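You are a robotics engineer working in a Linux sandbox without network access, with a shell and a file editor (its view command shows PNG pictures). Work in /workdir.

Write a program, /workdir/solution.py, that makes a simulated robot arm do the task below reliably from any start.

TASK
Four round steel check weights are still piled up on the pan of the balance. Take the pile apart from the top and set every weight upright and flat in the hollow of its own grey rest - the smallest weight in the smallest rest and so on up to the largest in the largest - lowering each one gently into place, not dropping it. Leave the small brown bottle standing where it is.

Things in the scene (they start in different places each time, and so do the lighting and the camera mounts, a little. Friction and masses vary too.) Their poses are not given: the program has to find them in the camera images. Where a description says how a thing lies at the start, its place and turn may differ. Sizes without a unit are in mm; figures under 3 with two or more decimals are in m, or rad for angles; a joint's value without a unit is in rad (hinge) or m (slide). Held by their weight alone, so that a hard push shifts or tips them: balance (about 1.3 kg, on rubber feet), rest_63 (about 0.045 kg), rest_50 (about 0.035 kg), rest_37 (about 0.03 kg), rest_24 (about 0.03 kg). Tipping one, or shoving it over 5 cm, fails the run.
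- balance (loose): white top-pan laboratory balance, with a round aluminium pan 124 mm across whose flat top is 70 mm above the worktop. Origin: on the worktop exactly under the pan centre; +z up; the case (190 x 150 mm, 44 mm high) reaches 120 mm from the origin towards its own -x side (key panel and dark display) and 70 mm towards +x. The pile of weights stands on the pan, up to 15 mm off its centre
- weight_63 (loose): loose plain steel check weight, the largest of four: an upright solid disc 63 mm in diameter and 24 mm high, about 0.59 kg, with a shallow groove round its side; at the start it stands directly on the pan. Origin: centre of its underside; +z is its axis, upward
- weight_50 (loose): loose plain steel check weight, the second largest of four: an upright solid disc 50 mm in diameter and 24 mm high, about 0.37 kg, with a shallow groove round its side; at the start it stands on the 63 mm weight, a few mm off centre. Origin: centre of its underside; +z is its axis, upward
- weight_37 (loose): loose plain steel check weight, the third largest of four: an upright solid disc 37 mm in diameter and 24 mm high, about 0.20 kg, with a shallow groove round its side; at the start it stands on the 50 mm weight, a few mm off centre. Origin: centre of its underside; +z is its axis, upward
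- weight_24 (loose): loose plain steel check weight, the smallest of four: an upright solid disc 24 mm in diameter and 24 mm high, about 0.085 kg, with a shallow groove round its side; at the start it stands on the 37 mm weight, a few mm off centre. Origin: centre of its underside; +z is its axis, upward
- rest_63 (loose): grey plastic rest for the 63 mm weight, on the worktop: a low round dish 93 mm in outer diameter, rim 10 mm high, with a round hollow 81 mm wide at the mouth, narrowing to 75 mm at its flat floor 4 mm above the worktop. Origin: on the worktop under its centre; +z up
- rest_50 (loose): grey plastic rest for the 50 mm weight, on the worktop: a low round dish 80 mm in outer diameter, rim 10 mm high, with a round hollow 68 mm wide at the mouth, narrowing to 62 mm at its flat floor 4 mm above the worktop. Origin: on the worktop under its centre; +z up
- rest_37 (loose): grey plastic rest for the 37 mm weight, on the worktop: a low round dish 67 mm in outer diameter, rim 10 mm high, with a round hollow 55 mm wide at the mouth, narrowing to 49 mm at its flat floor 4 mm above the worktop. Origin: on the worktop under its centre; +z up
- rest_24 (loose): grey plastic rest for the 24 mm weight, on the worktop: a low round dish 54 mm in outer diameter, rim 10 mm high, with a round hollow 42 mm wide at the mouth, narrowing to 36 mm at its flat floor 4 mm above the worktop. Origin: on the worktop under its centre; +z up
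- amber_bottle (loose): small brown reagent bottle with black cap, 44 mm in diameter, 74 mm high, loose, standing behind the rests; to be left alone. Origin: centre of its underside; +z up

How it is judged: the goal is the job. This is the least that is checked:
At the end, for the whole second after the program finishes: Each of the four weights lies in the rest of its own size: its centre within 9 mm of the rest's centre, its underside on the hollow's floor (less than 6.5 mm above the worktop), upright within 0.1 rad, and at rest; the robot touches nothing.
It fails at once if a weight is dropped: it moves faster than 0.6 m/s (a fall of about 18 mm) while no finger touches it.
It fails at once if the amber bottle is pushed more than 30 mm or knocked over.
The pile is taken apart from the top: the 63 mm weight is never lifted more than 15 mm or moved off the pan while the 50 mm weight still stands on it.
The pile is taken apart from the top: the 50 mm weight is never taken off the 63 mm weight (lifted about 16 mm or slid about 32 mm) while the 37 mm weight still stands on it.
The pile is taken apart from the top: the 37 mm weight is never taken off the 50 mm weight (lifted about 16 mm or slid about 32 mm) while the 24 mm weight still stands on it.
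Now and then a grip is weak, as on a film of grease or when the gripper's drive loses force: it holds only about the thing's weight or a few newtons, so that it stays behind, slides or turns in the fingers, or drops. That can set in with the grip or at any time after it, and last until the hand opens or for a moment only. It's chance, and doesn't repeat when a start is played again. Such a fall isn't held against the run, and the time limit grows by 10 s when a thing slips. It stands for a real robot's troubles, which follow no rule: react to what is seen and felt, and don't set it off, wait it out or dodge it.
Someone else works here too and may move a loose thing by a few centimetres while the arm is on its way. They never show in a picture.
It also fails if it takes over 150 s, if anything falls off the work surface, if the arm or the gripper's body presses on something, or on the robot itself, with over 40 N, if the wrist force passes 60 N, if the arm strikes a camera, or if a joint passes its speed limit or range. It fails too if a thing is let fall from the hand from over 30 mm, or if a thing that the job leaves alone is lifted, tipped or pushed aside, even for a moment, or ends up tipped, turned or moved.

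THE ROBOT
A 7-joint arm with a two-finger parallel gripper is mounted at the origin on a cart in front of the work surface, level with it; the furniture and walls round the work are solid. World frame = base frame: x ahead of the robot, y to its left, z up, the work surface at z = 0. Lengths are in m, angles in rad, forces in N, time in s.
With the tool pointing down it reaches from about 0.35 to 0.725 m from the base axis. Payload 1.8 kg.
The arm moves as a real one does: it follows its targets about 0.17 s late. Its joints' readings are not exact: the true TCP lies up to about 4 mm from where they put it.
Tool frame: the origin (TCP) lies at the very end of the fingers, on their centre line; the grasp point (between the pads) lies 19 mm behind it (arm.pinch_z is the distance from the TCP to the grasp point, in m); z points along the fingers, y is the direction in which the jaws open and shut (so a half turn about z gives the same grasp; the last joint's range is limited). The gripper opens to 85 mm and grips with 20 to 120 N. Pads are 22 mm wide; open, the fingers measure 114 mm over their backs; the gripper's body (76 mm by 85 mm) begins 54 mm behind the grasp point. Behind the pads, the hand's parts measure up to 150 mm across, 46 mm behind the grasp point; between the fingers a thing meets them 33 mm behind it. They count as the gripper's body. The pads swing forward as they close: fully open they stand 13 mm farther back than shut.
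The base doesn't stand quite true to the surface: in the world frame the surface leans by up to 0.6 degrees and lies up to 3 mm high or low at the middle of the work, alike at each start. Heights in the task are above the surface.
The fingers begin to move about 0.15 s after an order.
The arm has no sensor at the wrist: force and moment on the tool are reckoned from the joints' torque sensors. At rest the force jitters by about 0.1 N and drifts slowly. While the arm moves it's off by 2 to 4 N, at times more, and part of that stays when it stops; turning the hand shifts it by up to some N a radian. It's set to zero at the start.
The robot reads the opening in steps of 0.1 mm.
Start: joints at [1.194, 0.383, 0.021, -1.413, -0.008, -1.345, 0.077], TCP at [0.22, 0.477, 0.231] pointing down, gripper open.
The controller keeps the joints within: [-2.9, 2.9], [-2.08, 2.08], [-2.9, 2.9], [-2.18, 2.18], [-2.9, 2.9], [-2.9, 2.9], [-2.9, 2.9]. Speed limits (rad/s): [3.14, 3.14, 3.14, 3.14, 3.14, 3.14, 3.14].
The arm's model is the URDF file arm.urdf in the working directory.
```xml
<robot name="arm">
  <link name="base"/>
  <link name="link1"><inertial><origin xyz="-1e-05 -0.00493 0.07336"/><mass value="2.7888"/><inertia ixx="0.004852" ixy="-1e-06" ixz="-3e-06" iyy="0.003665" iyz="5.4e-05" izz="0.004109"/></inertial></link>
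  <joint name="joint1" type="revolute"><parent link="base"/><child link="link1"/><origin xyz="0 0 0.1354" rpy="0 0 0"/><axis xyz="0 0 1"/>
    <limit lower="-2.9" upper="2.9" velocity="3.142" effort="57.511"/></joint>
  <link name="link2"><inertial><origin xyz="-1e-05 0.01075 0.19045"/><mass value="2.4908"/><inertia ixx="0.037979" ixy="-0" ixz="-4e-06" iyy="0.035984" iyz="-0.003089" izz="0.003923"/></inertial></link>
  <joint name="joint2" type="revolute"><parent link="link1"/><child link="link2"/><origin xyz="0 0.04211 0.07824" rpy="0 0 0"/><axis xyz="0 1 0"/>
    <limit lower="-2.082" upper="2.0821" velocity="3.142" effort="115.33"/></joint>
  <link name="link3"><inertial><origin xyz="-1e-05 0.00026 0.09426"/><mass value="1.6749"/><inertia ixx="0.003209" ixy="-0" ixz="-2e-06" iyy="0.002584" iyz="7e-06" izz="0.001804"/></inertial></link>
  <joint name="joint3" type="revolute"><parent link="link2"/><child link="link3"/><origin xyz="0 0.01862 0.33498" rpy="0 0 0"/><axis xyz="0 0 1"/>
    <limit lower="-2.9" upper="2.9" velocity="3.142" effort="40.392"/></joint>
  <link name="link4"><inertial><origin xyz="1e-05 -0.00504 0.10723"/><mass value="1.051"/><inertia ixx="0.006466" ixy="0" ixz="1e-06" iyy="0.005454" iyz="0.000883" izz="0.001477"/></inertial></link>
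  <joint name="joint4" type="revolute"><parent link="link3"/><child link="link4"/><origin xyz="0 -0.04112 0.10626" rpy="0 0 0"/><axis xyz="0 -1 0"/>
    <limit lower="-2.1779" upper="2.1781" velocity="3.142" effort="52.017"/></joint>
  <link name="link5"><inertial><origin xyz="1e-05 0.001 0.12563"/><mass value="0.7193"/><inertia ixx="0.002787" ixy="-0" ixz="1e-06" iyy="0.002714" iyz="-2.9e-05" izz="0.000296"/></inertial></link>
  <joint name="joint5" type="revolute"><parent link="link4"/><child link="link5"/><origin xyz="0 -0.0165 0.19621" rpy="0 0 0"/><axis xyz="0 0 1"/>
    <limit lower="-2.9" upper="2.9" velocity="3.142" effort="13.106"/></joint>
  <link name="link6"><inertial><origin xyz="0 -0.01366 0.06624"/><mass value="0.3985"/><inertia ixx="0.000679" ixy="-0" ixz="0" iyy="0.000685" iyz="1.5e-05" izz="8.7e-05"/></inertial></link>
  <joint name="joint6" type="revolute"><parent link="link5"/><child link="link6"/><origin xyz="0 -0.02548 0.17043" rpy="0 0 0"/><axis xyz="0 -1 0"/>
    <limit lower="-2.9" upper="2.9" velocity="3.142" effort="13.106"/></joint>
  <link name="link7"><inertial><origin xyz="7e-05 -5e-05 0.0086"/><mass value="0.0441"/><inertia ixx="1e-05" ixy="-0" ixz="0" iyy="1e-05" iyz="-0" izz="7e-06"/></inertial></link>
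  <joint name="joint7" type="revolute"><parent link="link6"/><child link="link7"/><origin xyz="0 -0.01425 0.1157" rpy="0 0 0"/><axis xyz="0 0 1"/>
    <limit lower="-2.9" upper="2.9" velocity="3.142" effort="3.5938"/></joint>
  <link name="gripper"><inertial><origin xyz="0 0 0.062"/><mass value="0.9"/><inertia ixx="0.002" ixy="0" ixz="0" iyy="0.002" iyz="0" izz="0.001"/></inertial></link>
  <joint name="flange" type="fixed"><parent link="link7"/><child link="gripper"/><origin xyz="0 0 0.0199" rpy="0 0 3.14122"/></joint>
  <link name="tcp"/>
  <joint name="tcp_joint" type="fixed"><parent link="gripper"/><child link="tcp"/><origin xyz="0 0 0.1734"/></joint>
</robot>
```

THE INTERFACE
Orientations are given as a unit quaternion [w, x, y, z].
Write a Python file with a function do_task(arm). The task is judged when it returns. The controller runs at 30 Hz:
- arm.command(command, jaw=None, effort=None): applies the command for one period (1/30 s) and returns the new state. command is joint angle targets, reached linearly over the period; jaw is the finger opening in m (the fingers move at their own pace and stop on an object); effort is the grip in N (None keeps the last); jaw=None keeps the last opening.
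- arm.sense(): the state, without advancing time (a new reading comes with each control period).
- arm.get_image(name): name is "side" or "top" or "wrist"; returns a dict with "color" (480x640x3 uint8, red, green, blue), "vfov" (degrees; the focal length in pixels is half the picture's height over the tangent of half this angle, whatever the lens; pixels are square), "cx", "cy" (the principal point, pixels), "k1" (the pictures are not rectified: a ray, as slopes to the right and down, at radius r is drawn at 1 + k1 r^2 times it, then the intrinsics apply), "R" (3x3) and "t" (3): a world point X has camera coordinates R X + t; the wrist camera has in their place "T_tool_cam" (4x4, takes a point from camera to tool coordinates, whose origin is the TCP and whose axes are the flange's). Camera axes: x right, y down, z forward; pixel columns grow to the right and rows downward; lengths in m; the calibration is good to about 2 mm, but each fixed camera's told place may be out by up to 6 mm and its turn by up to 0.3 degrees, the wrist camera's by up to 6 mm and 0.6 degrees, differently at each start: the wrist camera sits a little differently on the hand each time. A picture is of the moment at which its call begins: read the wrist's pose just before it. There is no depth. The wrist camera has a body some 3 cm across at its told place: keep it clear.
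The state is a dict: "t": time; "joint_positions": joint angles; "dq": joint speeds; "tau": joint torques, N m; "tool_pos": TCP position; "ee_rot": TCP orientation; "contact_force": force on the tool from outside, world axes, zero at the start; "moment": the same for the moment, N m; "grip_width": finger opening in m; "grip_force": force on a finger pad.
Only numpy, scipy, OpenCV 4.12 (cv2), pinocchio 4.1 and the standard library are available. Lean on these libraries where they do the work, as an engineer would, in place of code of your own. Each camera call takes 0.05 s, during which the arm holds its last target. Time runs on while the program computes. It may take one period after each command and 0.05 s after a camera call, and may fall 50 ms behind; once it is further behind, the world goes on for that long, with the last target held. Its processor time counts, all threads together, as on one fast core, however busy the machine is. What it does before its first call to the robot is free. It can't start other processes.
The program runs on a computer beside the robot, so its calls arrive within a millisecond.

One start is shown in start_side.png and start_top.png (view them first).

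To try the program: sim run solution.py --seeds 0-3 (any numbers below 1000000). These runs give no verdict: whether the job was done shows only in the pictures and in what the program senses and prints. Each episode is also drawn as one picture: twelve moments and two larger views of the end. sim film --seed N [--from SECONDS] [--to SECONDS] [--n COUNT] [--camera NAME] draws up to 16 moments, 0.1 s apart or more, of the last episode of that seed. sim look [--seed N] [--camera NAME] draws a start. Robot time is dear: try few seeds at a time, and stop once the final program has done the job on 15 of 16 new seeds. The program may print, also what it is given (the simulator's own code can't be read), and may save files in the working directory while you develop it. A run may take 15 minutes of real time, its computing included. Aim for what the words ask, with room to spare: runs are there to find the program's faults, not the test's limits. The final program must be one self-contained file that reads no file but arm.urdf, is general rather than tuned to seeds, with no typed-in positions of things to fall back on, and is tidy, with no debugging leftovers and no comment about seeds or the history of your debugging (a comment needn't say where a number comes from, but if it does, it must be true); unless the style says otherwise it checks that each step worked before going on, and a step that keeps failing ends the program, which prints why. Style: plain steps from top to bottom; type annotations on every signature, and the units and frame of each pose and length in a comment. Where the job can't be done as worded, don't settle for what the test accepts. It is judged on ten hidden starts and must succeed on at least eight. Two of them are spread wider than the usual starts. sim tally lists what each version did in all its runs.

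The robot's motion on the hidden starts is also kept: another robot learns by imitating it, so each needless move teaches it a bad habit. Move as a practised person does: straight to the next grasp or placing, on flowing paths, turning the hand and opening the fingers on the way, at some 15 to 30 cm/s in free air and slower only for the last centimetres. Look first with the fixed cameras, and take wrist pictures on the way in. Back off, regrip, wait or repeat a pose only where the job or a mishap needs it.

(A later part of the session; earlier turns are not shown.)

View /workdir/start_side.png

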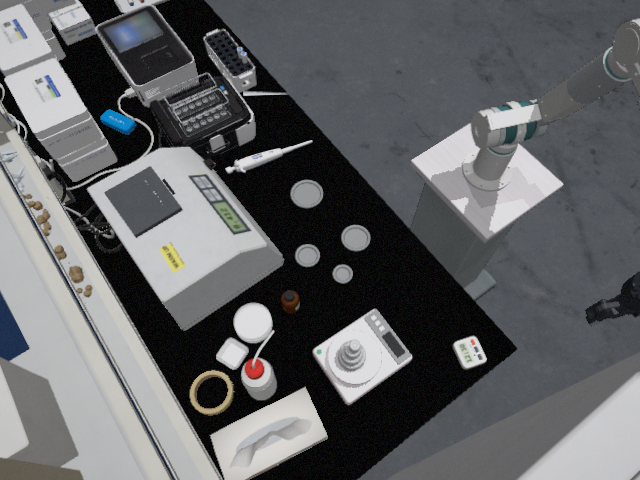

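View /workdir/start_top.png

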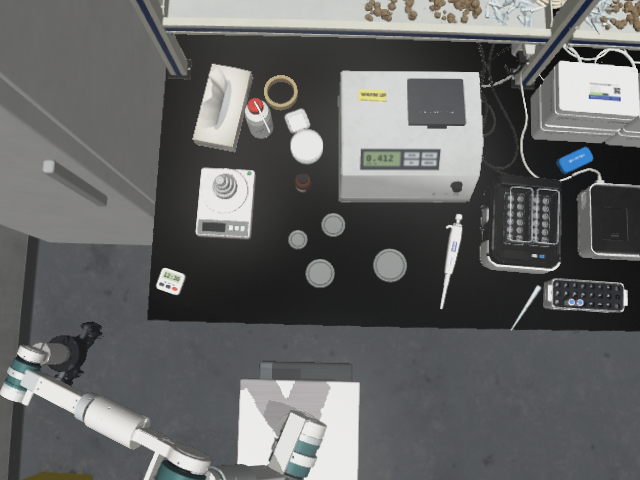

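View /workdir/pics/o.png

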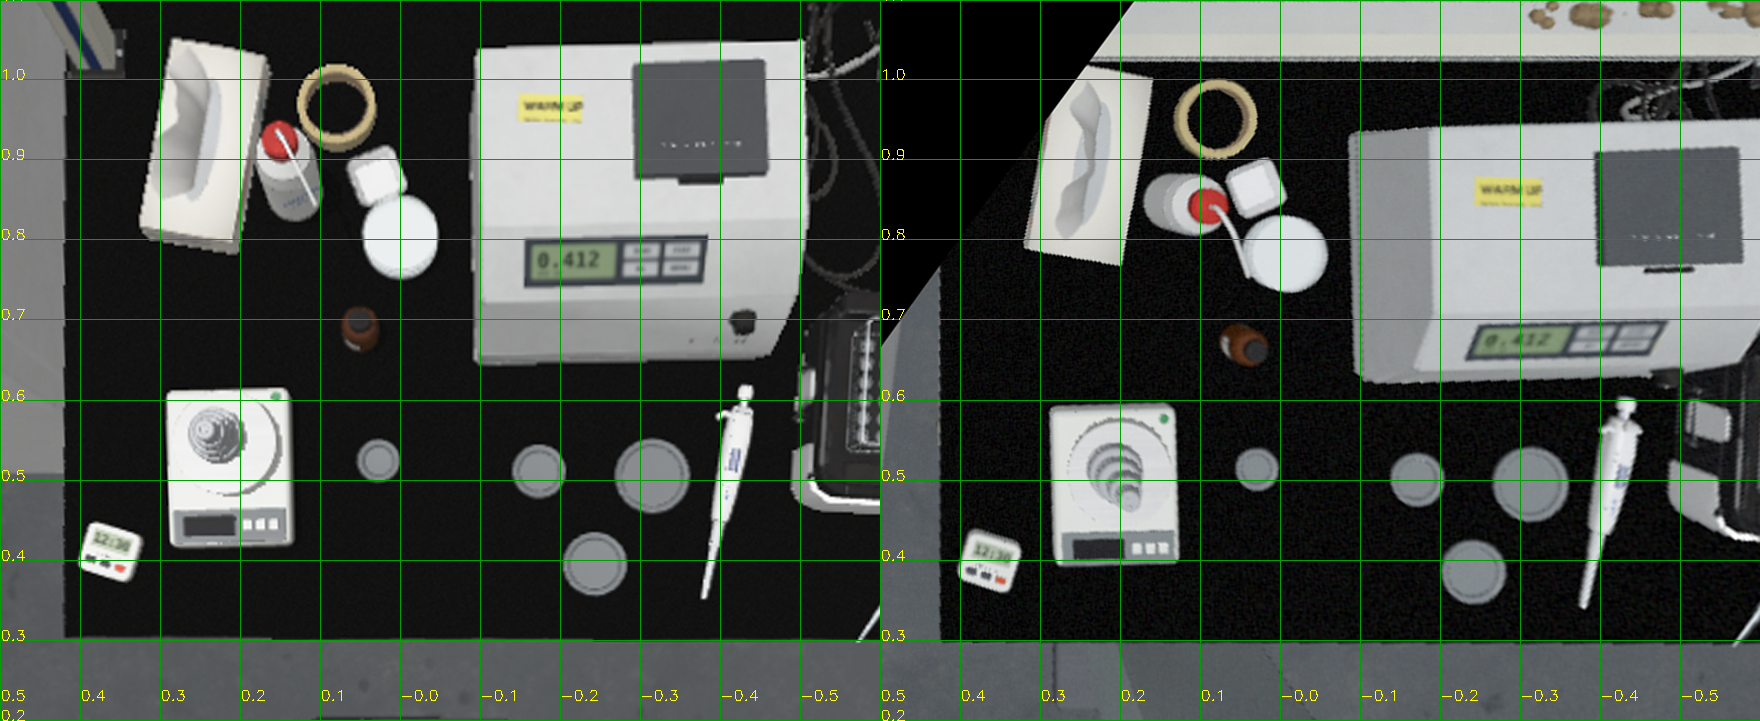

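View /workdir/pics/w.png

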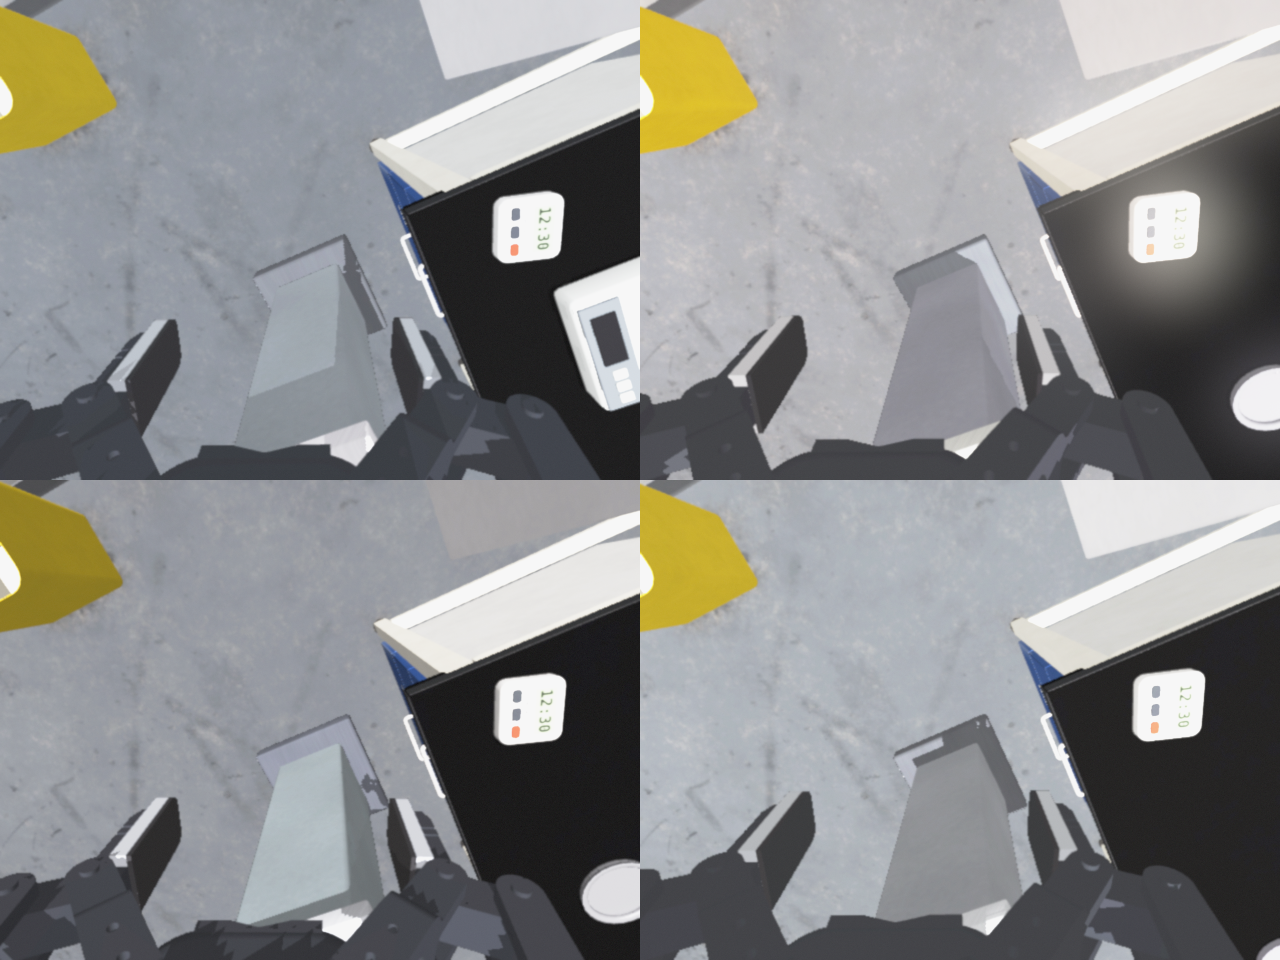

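```bash
cd /workdir; cat > ex.py <<'E'
import pickle,time,cv2,numpy as np,pinocchio as pin
from scipy.spatial.transform import Rotation as Rot
M=pin.buildModelFromUrdf('arm.urdf');DA=M.createData();F=M.getFrameId('tcp')
def down(y): c,s=np.cos(y),np.sin(y); return np.array([[c,s,0],[s,-c,0],[0,0,-1.]])
def ik(q,p,R):
    q=q.copy()
    for i in range(10):
        J=pin.computeFrameJacobian(M,DA,q,F,pin.LOCAL_WORLD_ALIGNED); pin.framesForwardKinematics(M,DA,q); T=DA.oMf[F]
        e=np.r_[p-T.translation,pin.log3(R@T.rotation.T)]
        Ji=J.T@np.linalg.inv(J@J.T+1e-5*np.eye(6)); n=np.zeros(7); n[2]=-0.02*q[2]
        q+=Ji@e+(np.eye(7)-Ji@J)@n*(i==0)
    return q
def proj(c,X):
    P=X@c['R'].T+c['t']; s=P[...,:2]/P[...,2:]; f=240/np.tan(np.radians(c['vfov']/2))
    s=s*(1+c['k1']*(s**2).sum(-1,keepdims=True)); return s*f+[c['cx'],c['cy']]
def ortho(c,z,res):
    xs=np.arange(.28,.8,res); ys=np.arange(-.5,.5,res)
    X=np.stack(list(np.meshgrid(xs,ys,indexing='ij'))+[np.full((len(xs),len(ys)),z)],-1)
    uv=proj(c,X).astype(np.float32); return cv2.remap(cv2.cvtColor(c['color'],cv2.COLOR_RGB2GRAY),uv[...,0],uv[...,1],cv2.INTER_LINEAR).astype(np.float32),X
def balance(c):
    g,X=ortho(c,.044,.004); g=np.clip((g-60)/120,0,1); best=(-9,)
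    u,v=np.meshgrid(*[np.arange(-42,43)*.004]*2,indexing='ij')
    for a in np.radians(np.arange(-90,90,5)):
        x=u*np.cos(a)+v*np.sin(a); y=-u*np.sin(a)+v*np.cos(a)
        d=np.maximum(abs(x+.025)-.095,abs(y)-.075); i=(d<0)&(x>-.075); o=(d>.003)&(d<.016)
        s=cv2.filter2D(g,-1,(i/i.sum()-o/o.sum()).astype(np.float32)); k=np.unravel_index(s.argmax(),s.shape)
        best=max(best,(s[k],X[k][0],X[k][1],a))
    return best
def do_task(arm):
    L={'log':[],'im':[]}
    for n in('top','side'): L[n]=arm.get_image(n)
    def snap(tag):
        s=arm.sense(); L['im'].append((tag,s,arm.get_image('wrist')))
    snap('start')
    b=(np.array(balance(L['top']))+balance(L['side']))/2; print(b)
    s=arm.sense(); st={'q':s['joint_positions'].copy(),'p':np.r_[s['tool_pos'],1.137]}
    def go(p,T,jaw=None,pics=0,hold=12):
        p0=st['p']; n=int(T*30)
        for i in range(1,n+hold+1):
            u=min(1,i/n); x=p0+(p-p0)*u**3*(10-15*u+6*u*u)
            st['q']=ik(st['q'],x[:3],down(x[3])); s=arm.command(st['q'],jaw); L['log'].append((x,st['q'],s))
            if pics and i%pics==0 and i<n: snap('mv')
        st['p']=p; snap('stop')
    go(np.array([b[1],b[2],.27,1.1]),2.2,pics=20)
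    go(np.array([b[1],b[2],.20,1.1]),.8)
    go(np.array([b[1],b[2],.20,2.4]),1.2)
    go(np.array([b[1],b[2],.20,0]),1.6)
    go(np.array([b[1],b[2],.20,0]),.5,jaw=.05)
    go(np.array([.48,-.1,.16,0]),1.8,jaw=.024)
    pickle.dump(L,open(f'data/ex_{time.time_ns()}.pkl','wb'))
E
for s in 0 1 10 11; do sim run ex.py --seeds $s-$s; done
cat > v3.py <<'E'
import pickle,glob,cv2,numpy as np
E=[pickle.load(open(f,'rb')) for f in sorted(glob.glob('data/ex_*.pkl'))]
cv2.imwrite('pics/w.png',np.vstack([np.hstack([e['im'][j][2]['color'][...,::-1] for j in (5,6,9)]) for e in E]))
np.set_printoptions(precision=4,suppress=True,linewidth=200)
for x,q,s in E[0]['log'][:130:3]: print(round(s['t'],3),x[:3],(s['tool_pos']-x[:3])*1e3,s['contact_force'].round(1))
for e in E:
  for t,s,_ in e['im']:
    if t=='stop':
        x,q,s=[l for l in e['log'] if l[2]['t']<=s['t']][-1]; print((s['tool_pos']-x[:3])*1e3,s['joint_positions']-q,s['grip_width'])
E
python3 v3.py
```

View /workdir/pics/w.png

```text
seed 0: ran (12.5 s, 0.1 s of it while the program computed)
  peaks (forces smoothed over 0.04 s; joint_speed as a share of its limit): {'wrist_N': 1.71, 'joint_speed': 0.82}
  printed:
    [0.94466969 0.532      0.212      0.        ]
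seed 0 drawn, picture: /workdir/pics/film_13_0.png
1 run
seed 1: ran (12.5 s, 0.1 s of it while the program computed)
  peaks (forces smoothed over 0.04 s; joint_speed as a share of its limit): {'wrist_N': 2.65, 'joint_speed': 0.85}
  printed:
    [ 0.91530803  0.672       0.194      -0.26179939]
seed 1 drawn, picture: /workdir/pics/film_14_1.png
1 run
seed 10: ran (12.49 s, 0.09 s of it while the program computed)
  peaks (forces smoothed over 0.04 s; joint_speed as a share of its limit): {'wrist_N': 1.97, 'joint_speed': 0.83}
  printed:
    [ 0.92316523  0.58        0.298      -0.34906585]
seed 10 drawn, picture: /workdir/pics/film_15_10.png
1 run
seed 11: ran (12.49 s, 0.09 s of it while the program computed)
  peaks (forces smoothed over 0.04 s; joint_speed as a share of its limit): {'wrist_N': 1.77, 'joint_speed': 0.84}
  printed:
    [ 0.94195777  0.472       0.126      -0.08726646]
seed 11 drawn, picture: /workdir/pics/film_16_11.png
1 run
0.283 [0.2152 0.4776 0.2264] [-0.231   0.1076 -0.0068] [-0.9 -1.  -0.4]
0.383 [0.2158 0.4771 0.2265] [-0.1065  0.7361 -0.8331] [ 0.1 -0.9  0. ]
0.483 [0.2184 0.4749 0.2268] [-5.5185  3.7348 -3.0014] [-1.1 -0.5 -1.9]
0.583 [0.2238 0.4703 0.2276] [-11.3607   7.7925  -2.9552] [-1.4  0.  -1.6]
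0.683 [0.2328 0.4628 0.2288] [-15.7836  11.8177  -2.9052] [-1.8  1.  -1.4]
0.783 [0.2455 0.4522 0.2306] [-19.2895  15.6857  -2.9559] [-1.7  2.  -0.5]
0.883 [0.2619 0.4384 0.2328] [-23.8821  20.3304  -3.3869] [-1.5  0.1 -0.1]
1.033 [0.2817 0.4218 0.2356] [-20.3234  18.2884  -2.8856] [-0.3  0.7  0.1]
1.133 [0.3044 0.4028 0.2387] [-28.6644  25.1373  -4.1953] [-0.8  1.3 -1.4]
1.233 [0.3293 0.3819 0.2421] [-38.5701  33.1872  -5.2864] [-1.9  0.7 -1. ]
1.333 [0.3556 0.3598 0.2457] [-40.3257  33.5284  -7.0777] [-0.9  0.2 -0.5]
1.433 [0.3826 0.3373 0.2494] [-42.9285  33.1944  -7.4878] [-1.2  0.8 -0.6]
1.533 [0.4092 0.3149 0.2531] [-42.8664  33.258   -5.6909] [-2.1  0.3 -0.2]
1.633 [0.4347 0.2935 0.2566] [-42.0082  32.3473  -5.3111] [ 0.   0.  -0.6]
1.783 [0.4582 0.2738 0.2598] [-28.124   18.5328  -3.3343] [ 0.3 -0.8  0.4]
1.883 [0.4791 0.2564 0.2627] [-34.3076  24.6704  -4.125 ] [-0.9  1.2 -1.6]
1.983 [0.4966 0.2417 0.2651] [-32.3866  25.592   -3.8338] [-0.4  2.  -1.6]
2.083 [0.5106 0.23   0.2671] [-25.2333  17.8891  -2.97  ] [-1.4  1.5 -1.3]
2.183 [0.5208 0.2214 0.2685] [-18.7224  10.3177  -1.9188] [-0.3  0.5 -0.6]
2.283 [0.5273 0.2159 0.2694] [-13.2306   5.5811  -1.2327] [-1.1  1.4 -0.6]
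2.433 [0.5308 0.213  0.2698] [-5.2143  1.2746 -0.3302] [-0.8  0.4 -0.9]
2.533 [0.5319 0.2121 0.27  ] [-3.1045  1.0293 -0.2186] [-0.6 -0.1 -1. ]
2.633 [0.532 0.212 0.27 ] [-1.5208  0.8605 -0.159 ] [ 0.3  0.1 -1. ]
2.733 [0.532 0.212 0.27 ] [-0.6697  0.4842 -0.0606] [-0.1 -0.1 -1.3]
2.833 [0.532 0.212 0.27 ] [-0.4397  0.5726 -0.0487] [-0.2 -0.  -1.1]
2.933 [0.532 0.212 0.27 ] [-0.2367  0.4327 -0.1075] [ 0.1  0.1 -1.2]
3.083 [0.532 0.212 0.27 ] [ 0.0165  0.3556 -0.1684] [ 0.5  0.2 -1.3]
3.183 [0.532  0.212  0.2675] [0.1582 0.2744 2.2186] [ 0.5 -0.  -1.4]
3.283 [0.532  0.212  0.2593] [ 0.6288  0.3888 10.2287] [ 0.1  0.3 -0.3]
3.383 [0.532  0.212  0.2457] [ 1.3072  0.4209 18.8752] [ 0.1 -0.   0. ]
3.483 [0.532  0.212  0.2296] [ 1.0942  0.0252 24.436 ] [-1.4  1.1  0.7]
3.583 [0.532  0.212  0.2147] [ 1.0519 -0.1142 24.9072] [-0.6  0.7 -0.4]
3.683 [0.532  0.212  0.2045] [ 1.1089 -0.3911 20.2203] [-0.5  0.7 -0.8]
3.783 [0.532  0.212  0.2004] [ 0.8833 -0.2981 12.1099] [-0.4 -0.  -0.8]
3.883 [0.532 0.212 0.2  ] [ 0.6208 -0.4578  4.8763] [-0.4 -0.4 -0.7]
3.983 [0.532 0.212 0.2  ] [ 0.5398 -0.6752  1.8567] [-1.1  0.6 -0.2]
4.083 [0.532 0.212 0.2  ] [ 0.4515 -0.7698  0.9273] [-1.1  1.  -0.1]
4.183 [0.532 0.212 0.2  ] [0.0218 0.1449 0.3983] [-0.9  1.3 -0.4]
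4.333 [0.532 0.212 0.2  ] [-0.347   0.9945 -0.0475] [-0.5  1.  -0.8]
4.433 [0.532 0.212 0.2  ] [-0.3258  0.8867 -0.2362] [-0.6  1.  -1.1]
4.533 [0.532 0.212 0.2  ] [-0.2055  0.5555 -0.6065] [-0.6  0.3 -0.2]
4.633 [0.532 0.212 0.2  ] [-0.1577  0.3629 -1.5698] [-1.8  0.5 -0.3]
4.733 [0.532 0.212 0.2  ] [-0.244   0.3281 -2.8501] [-1.7  0.6 -0.4]
4.833 [0.532 0.212 0.2  ] [-0.1787  0.2244 -3.0534] [-2.3  0.5 -0.6]
[-0.119   0.3953 -0.1511] [ 0.0024  0.0009 -0.0034  0.0007  0.0021 -0.     -0.0022] 0.08544600000000001
[-0.1911  0.631   0.1614] [ 0.0031  0.0005 -0.0036  0.001   0.0023 -0.0003 -0.0016] 0.08544600000000001
[-0.7523 -0.8078 -1.693 ] [-0.0071  0.0001  0.0099 -0.0046 -0.0046  0.0002  0.0037] 0.08544600000000001
[0.9293 1.0409 0.5878] [ 0.0086  0.0049 -0.0142  0.0063  0.0084 -0.0017 -0.003 ] 0.08544600000000001
[ 0.0164 -0.0107  0.0115] [ 0.0057  0.0024 -0.0102  0.0019  0.0058 -0.0006 -0.004 ] 0.050055
[ 0.0399  0.4065 -0.4545] [ 0.0072  0.003  -0.0092  0.0017  0.0047 -0.0004 -0.0052] 0.02397
[ 0.1514 -0.641  -0.0089] [-0.0024 -0.0011  0.0044 -0.0016 -0.0025  0.0006 -0.0007] 0.08544600000000001
[0.189  0.0515 0.0304] [-0.      0.0004 -0.      0.0008  0.     -0.0002  0.    ] 0.08544600000000001
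[-0.7613 -0.9085  0.266 ] [-0.0045 -0.0034  0.0091 -0.0055 -0.0065  0.0002  0.0031] 0.08544600000000001
[ 0.5637  1.0246 -0.6711] [ 0.0043  0.0048 -0.0107  0.005   0.0079 -0.0008 -0.0005] 0.08544600000000001
[-0.0003 -0.0133  0.015 ] [ 0.0022  0.0015 -0.0073  0.0016  0.0057 -0.0006 -0.0021] 0.050055
[0.0033 0.2987 0.0053] [ 0.0078  0.0024 -0.0104  0.002   0.0052 -0.0008 -0.0055] 0.02397
[ 0.0089 -0.0808  0.0241] [-0.0009 -0.0004  0.0012 -0.0004 -0.      0.0002 -0.0005] 0.08544600000000001
[ 0.1051 -0.0002  0.3825] [ 0.0004 -0.0001 -0.0009  0.0007  0.0004 -0.0003 -0.0004] 0.08544600000000001
[-0.8452 -0.8684 -2.3654] [-0.006   0.0004  0.0105 -0.0059 -0.0063  0.0004  0.004 ] 0.08544600000000001
[0.5122 1.142  1.7942] [ 0.0061  0.0023 -0.0128  0.0062  0.0089 -0.0021 -0.0019] 0.08544600000000001
[ 0.012  -0.0138 -0.0269] [ 0.0037  0.0021 -0.009   0.0018  0.0063 -0.0007 -0.0032] 0.050055
[0.1191 0.4503 0.0476] [ 0.008   0.0023 -0.0104  0.0019  0.0053 -0.0005 -0.006 ] 0.02397
[ 0.2423  0.4718 -0.509 ] [ 0.0062  0.0031 -0.0081  0.002   0.0032 -0.0001 -0.0033] 0.08544600000000001
[0.0607 0.0636 0.2564] [ 0.004   0.0008 -0.0056  0.0013  0.0023 -0.0004 -0.0021] 0.08544600000000001
[-0.2975 -0.6361 -0.94  ] [-0.0058  0.0002  0.0068 -0.0023 -0.0028  0.0001  0.0021] 0.08544600000000001
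[ 0.4419  0.4944 -0.072 ] [ 0.0101  0.0042 -0.0137  0.0035  0.006  -0.0003 -0.0022] 0.08544600000000001
[-0.0023 -0.0097  0.0288] [ 0.0069  0.0021 -0.0097  0.0017  0.004  -0.0004 -0.0033] 0.050055
[ 0.491   0.3171 -0.5014] [ 0.0059  0.0033 -0.0075  0.0024  0.0038 -0.0002 -0.0041] 0.02397
```

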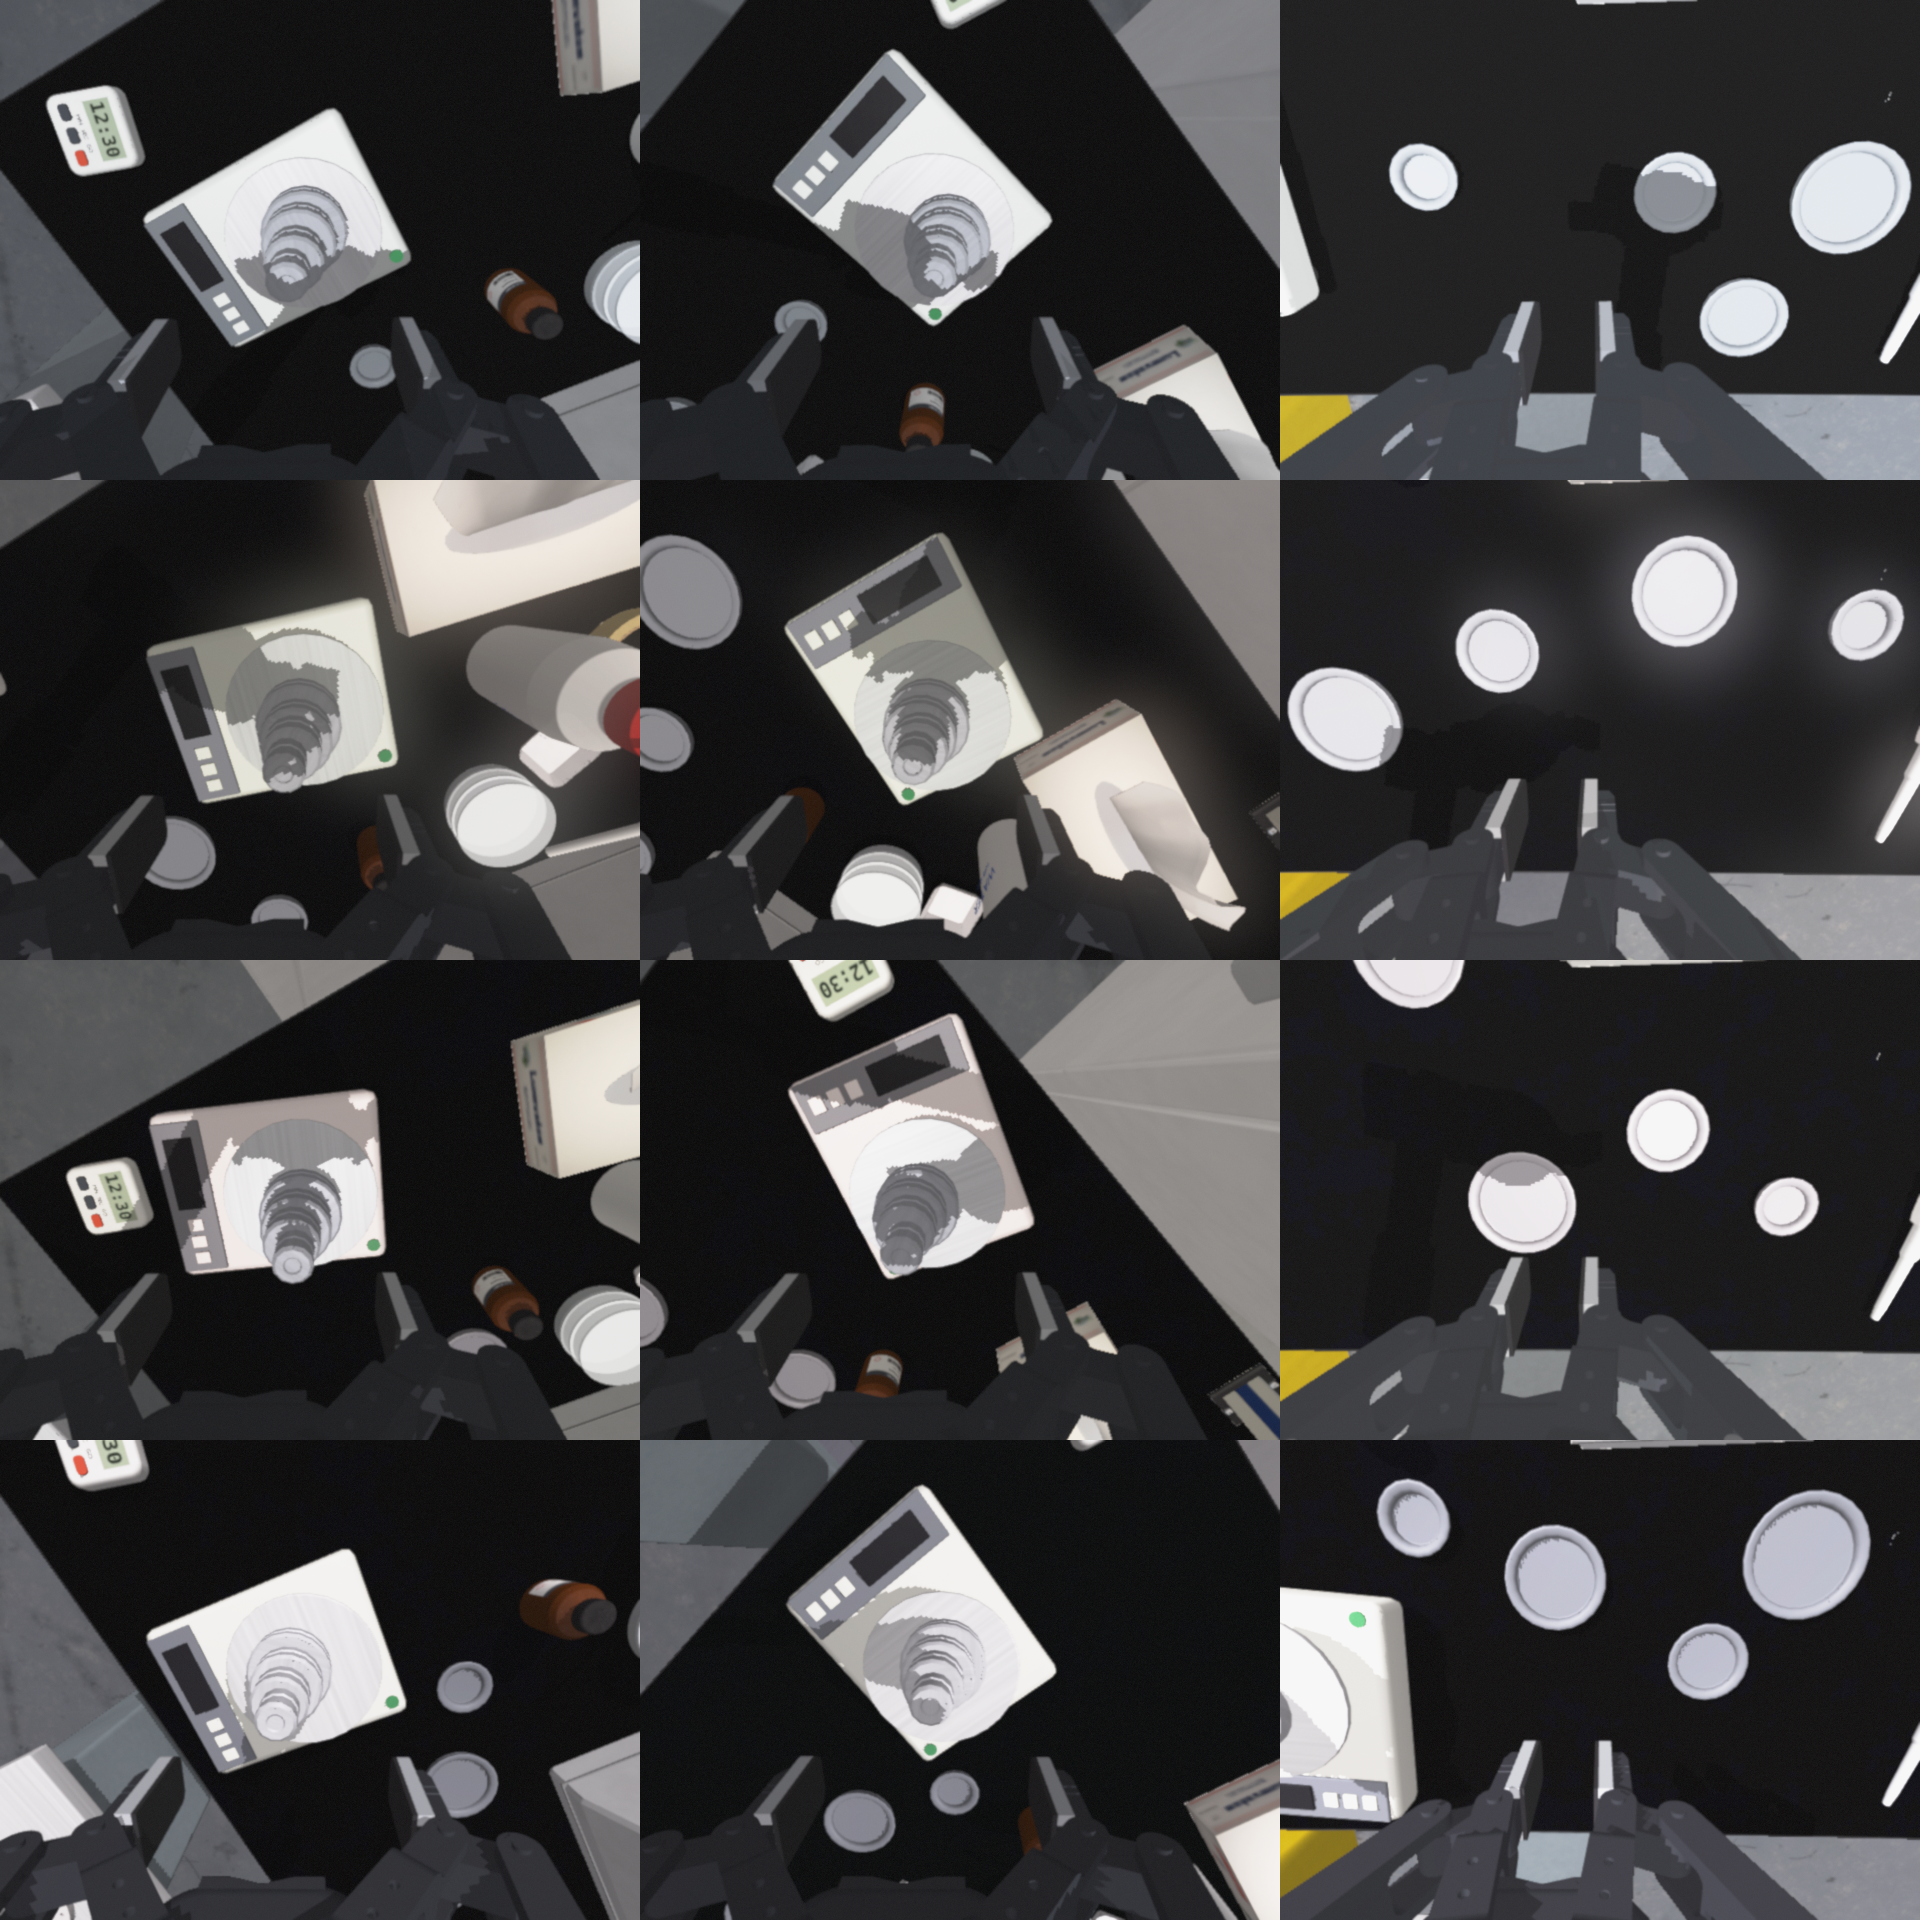

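```bash
cd /workdir; cat > v3.py <<'E'
import pickle,glob,cv2,numpy as np
E=[pickle.load(open(f,'rb')) for f in sorted(glob.glob('data/ex_*.pkl'))]
z=lambda im,k:cv2.resize(im[...,::-1],None,fx=k,fy=k,interpolation=cv2.INTER_CUBIC)
cv2.imwrite('pics/w.png',np.vstack([np.hstack([z(e['im'][j][2]['color'][170:330,225:365],3.5) for e in E]) for j in (5,7)]))
cv2.imwrite('pics/w2.png',np.vstack([z(e['im'][0][2]['color'][300:440,90:470],4) for e in E[:3]]))
E
python3 v3.py
```

View /workdir/pics/w.png

View /workdir/pics/w2.png

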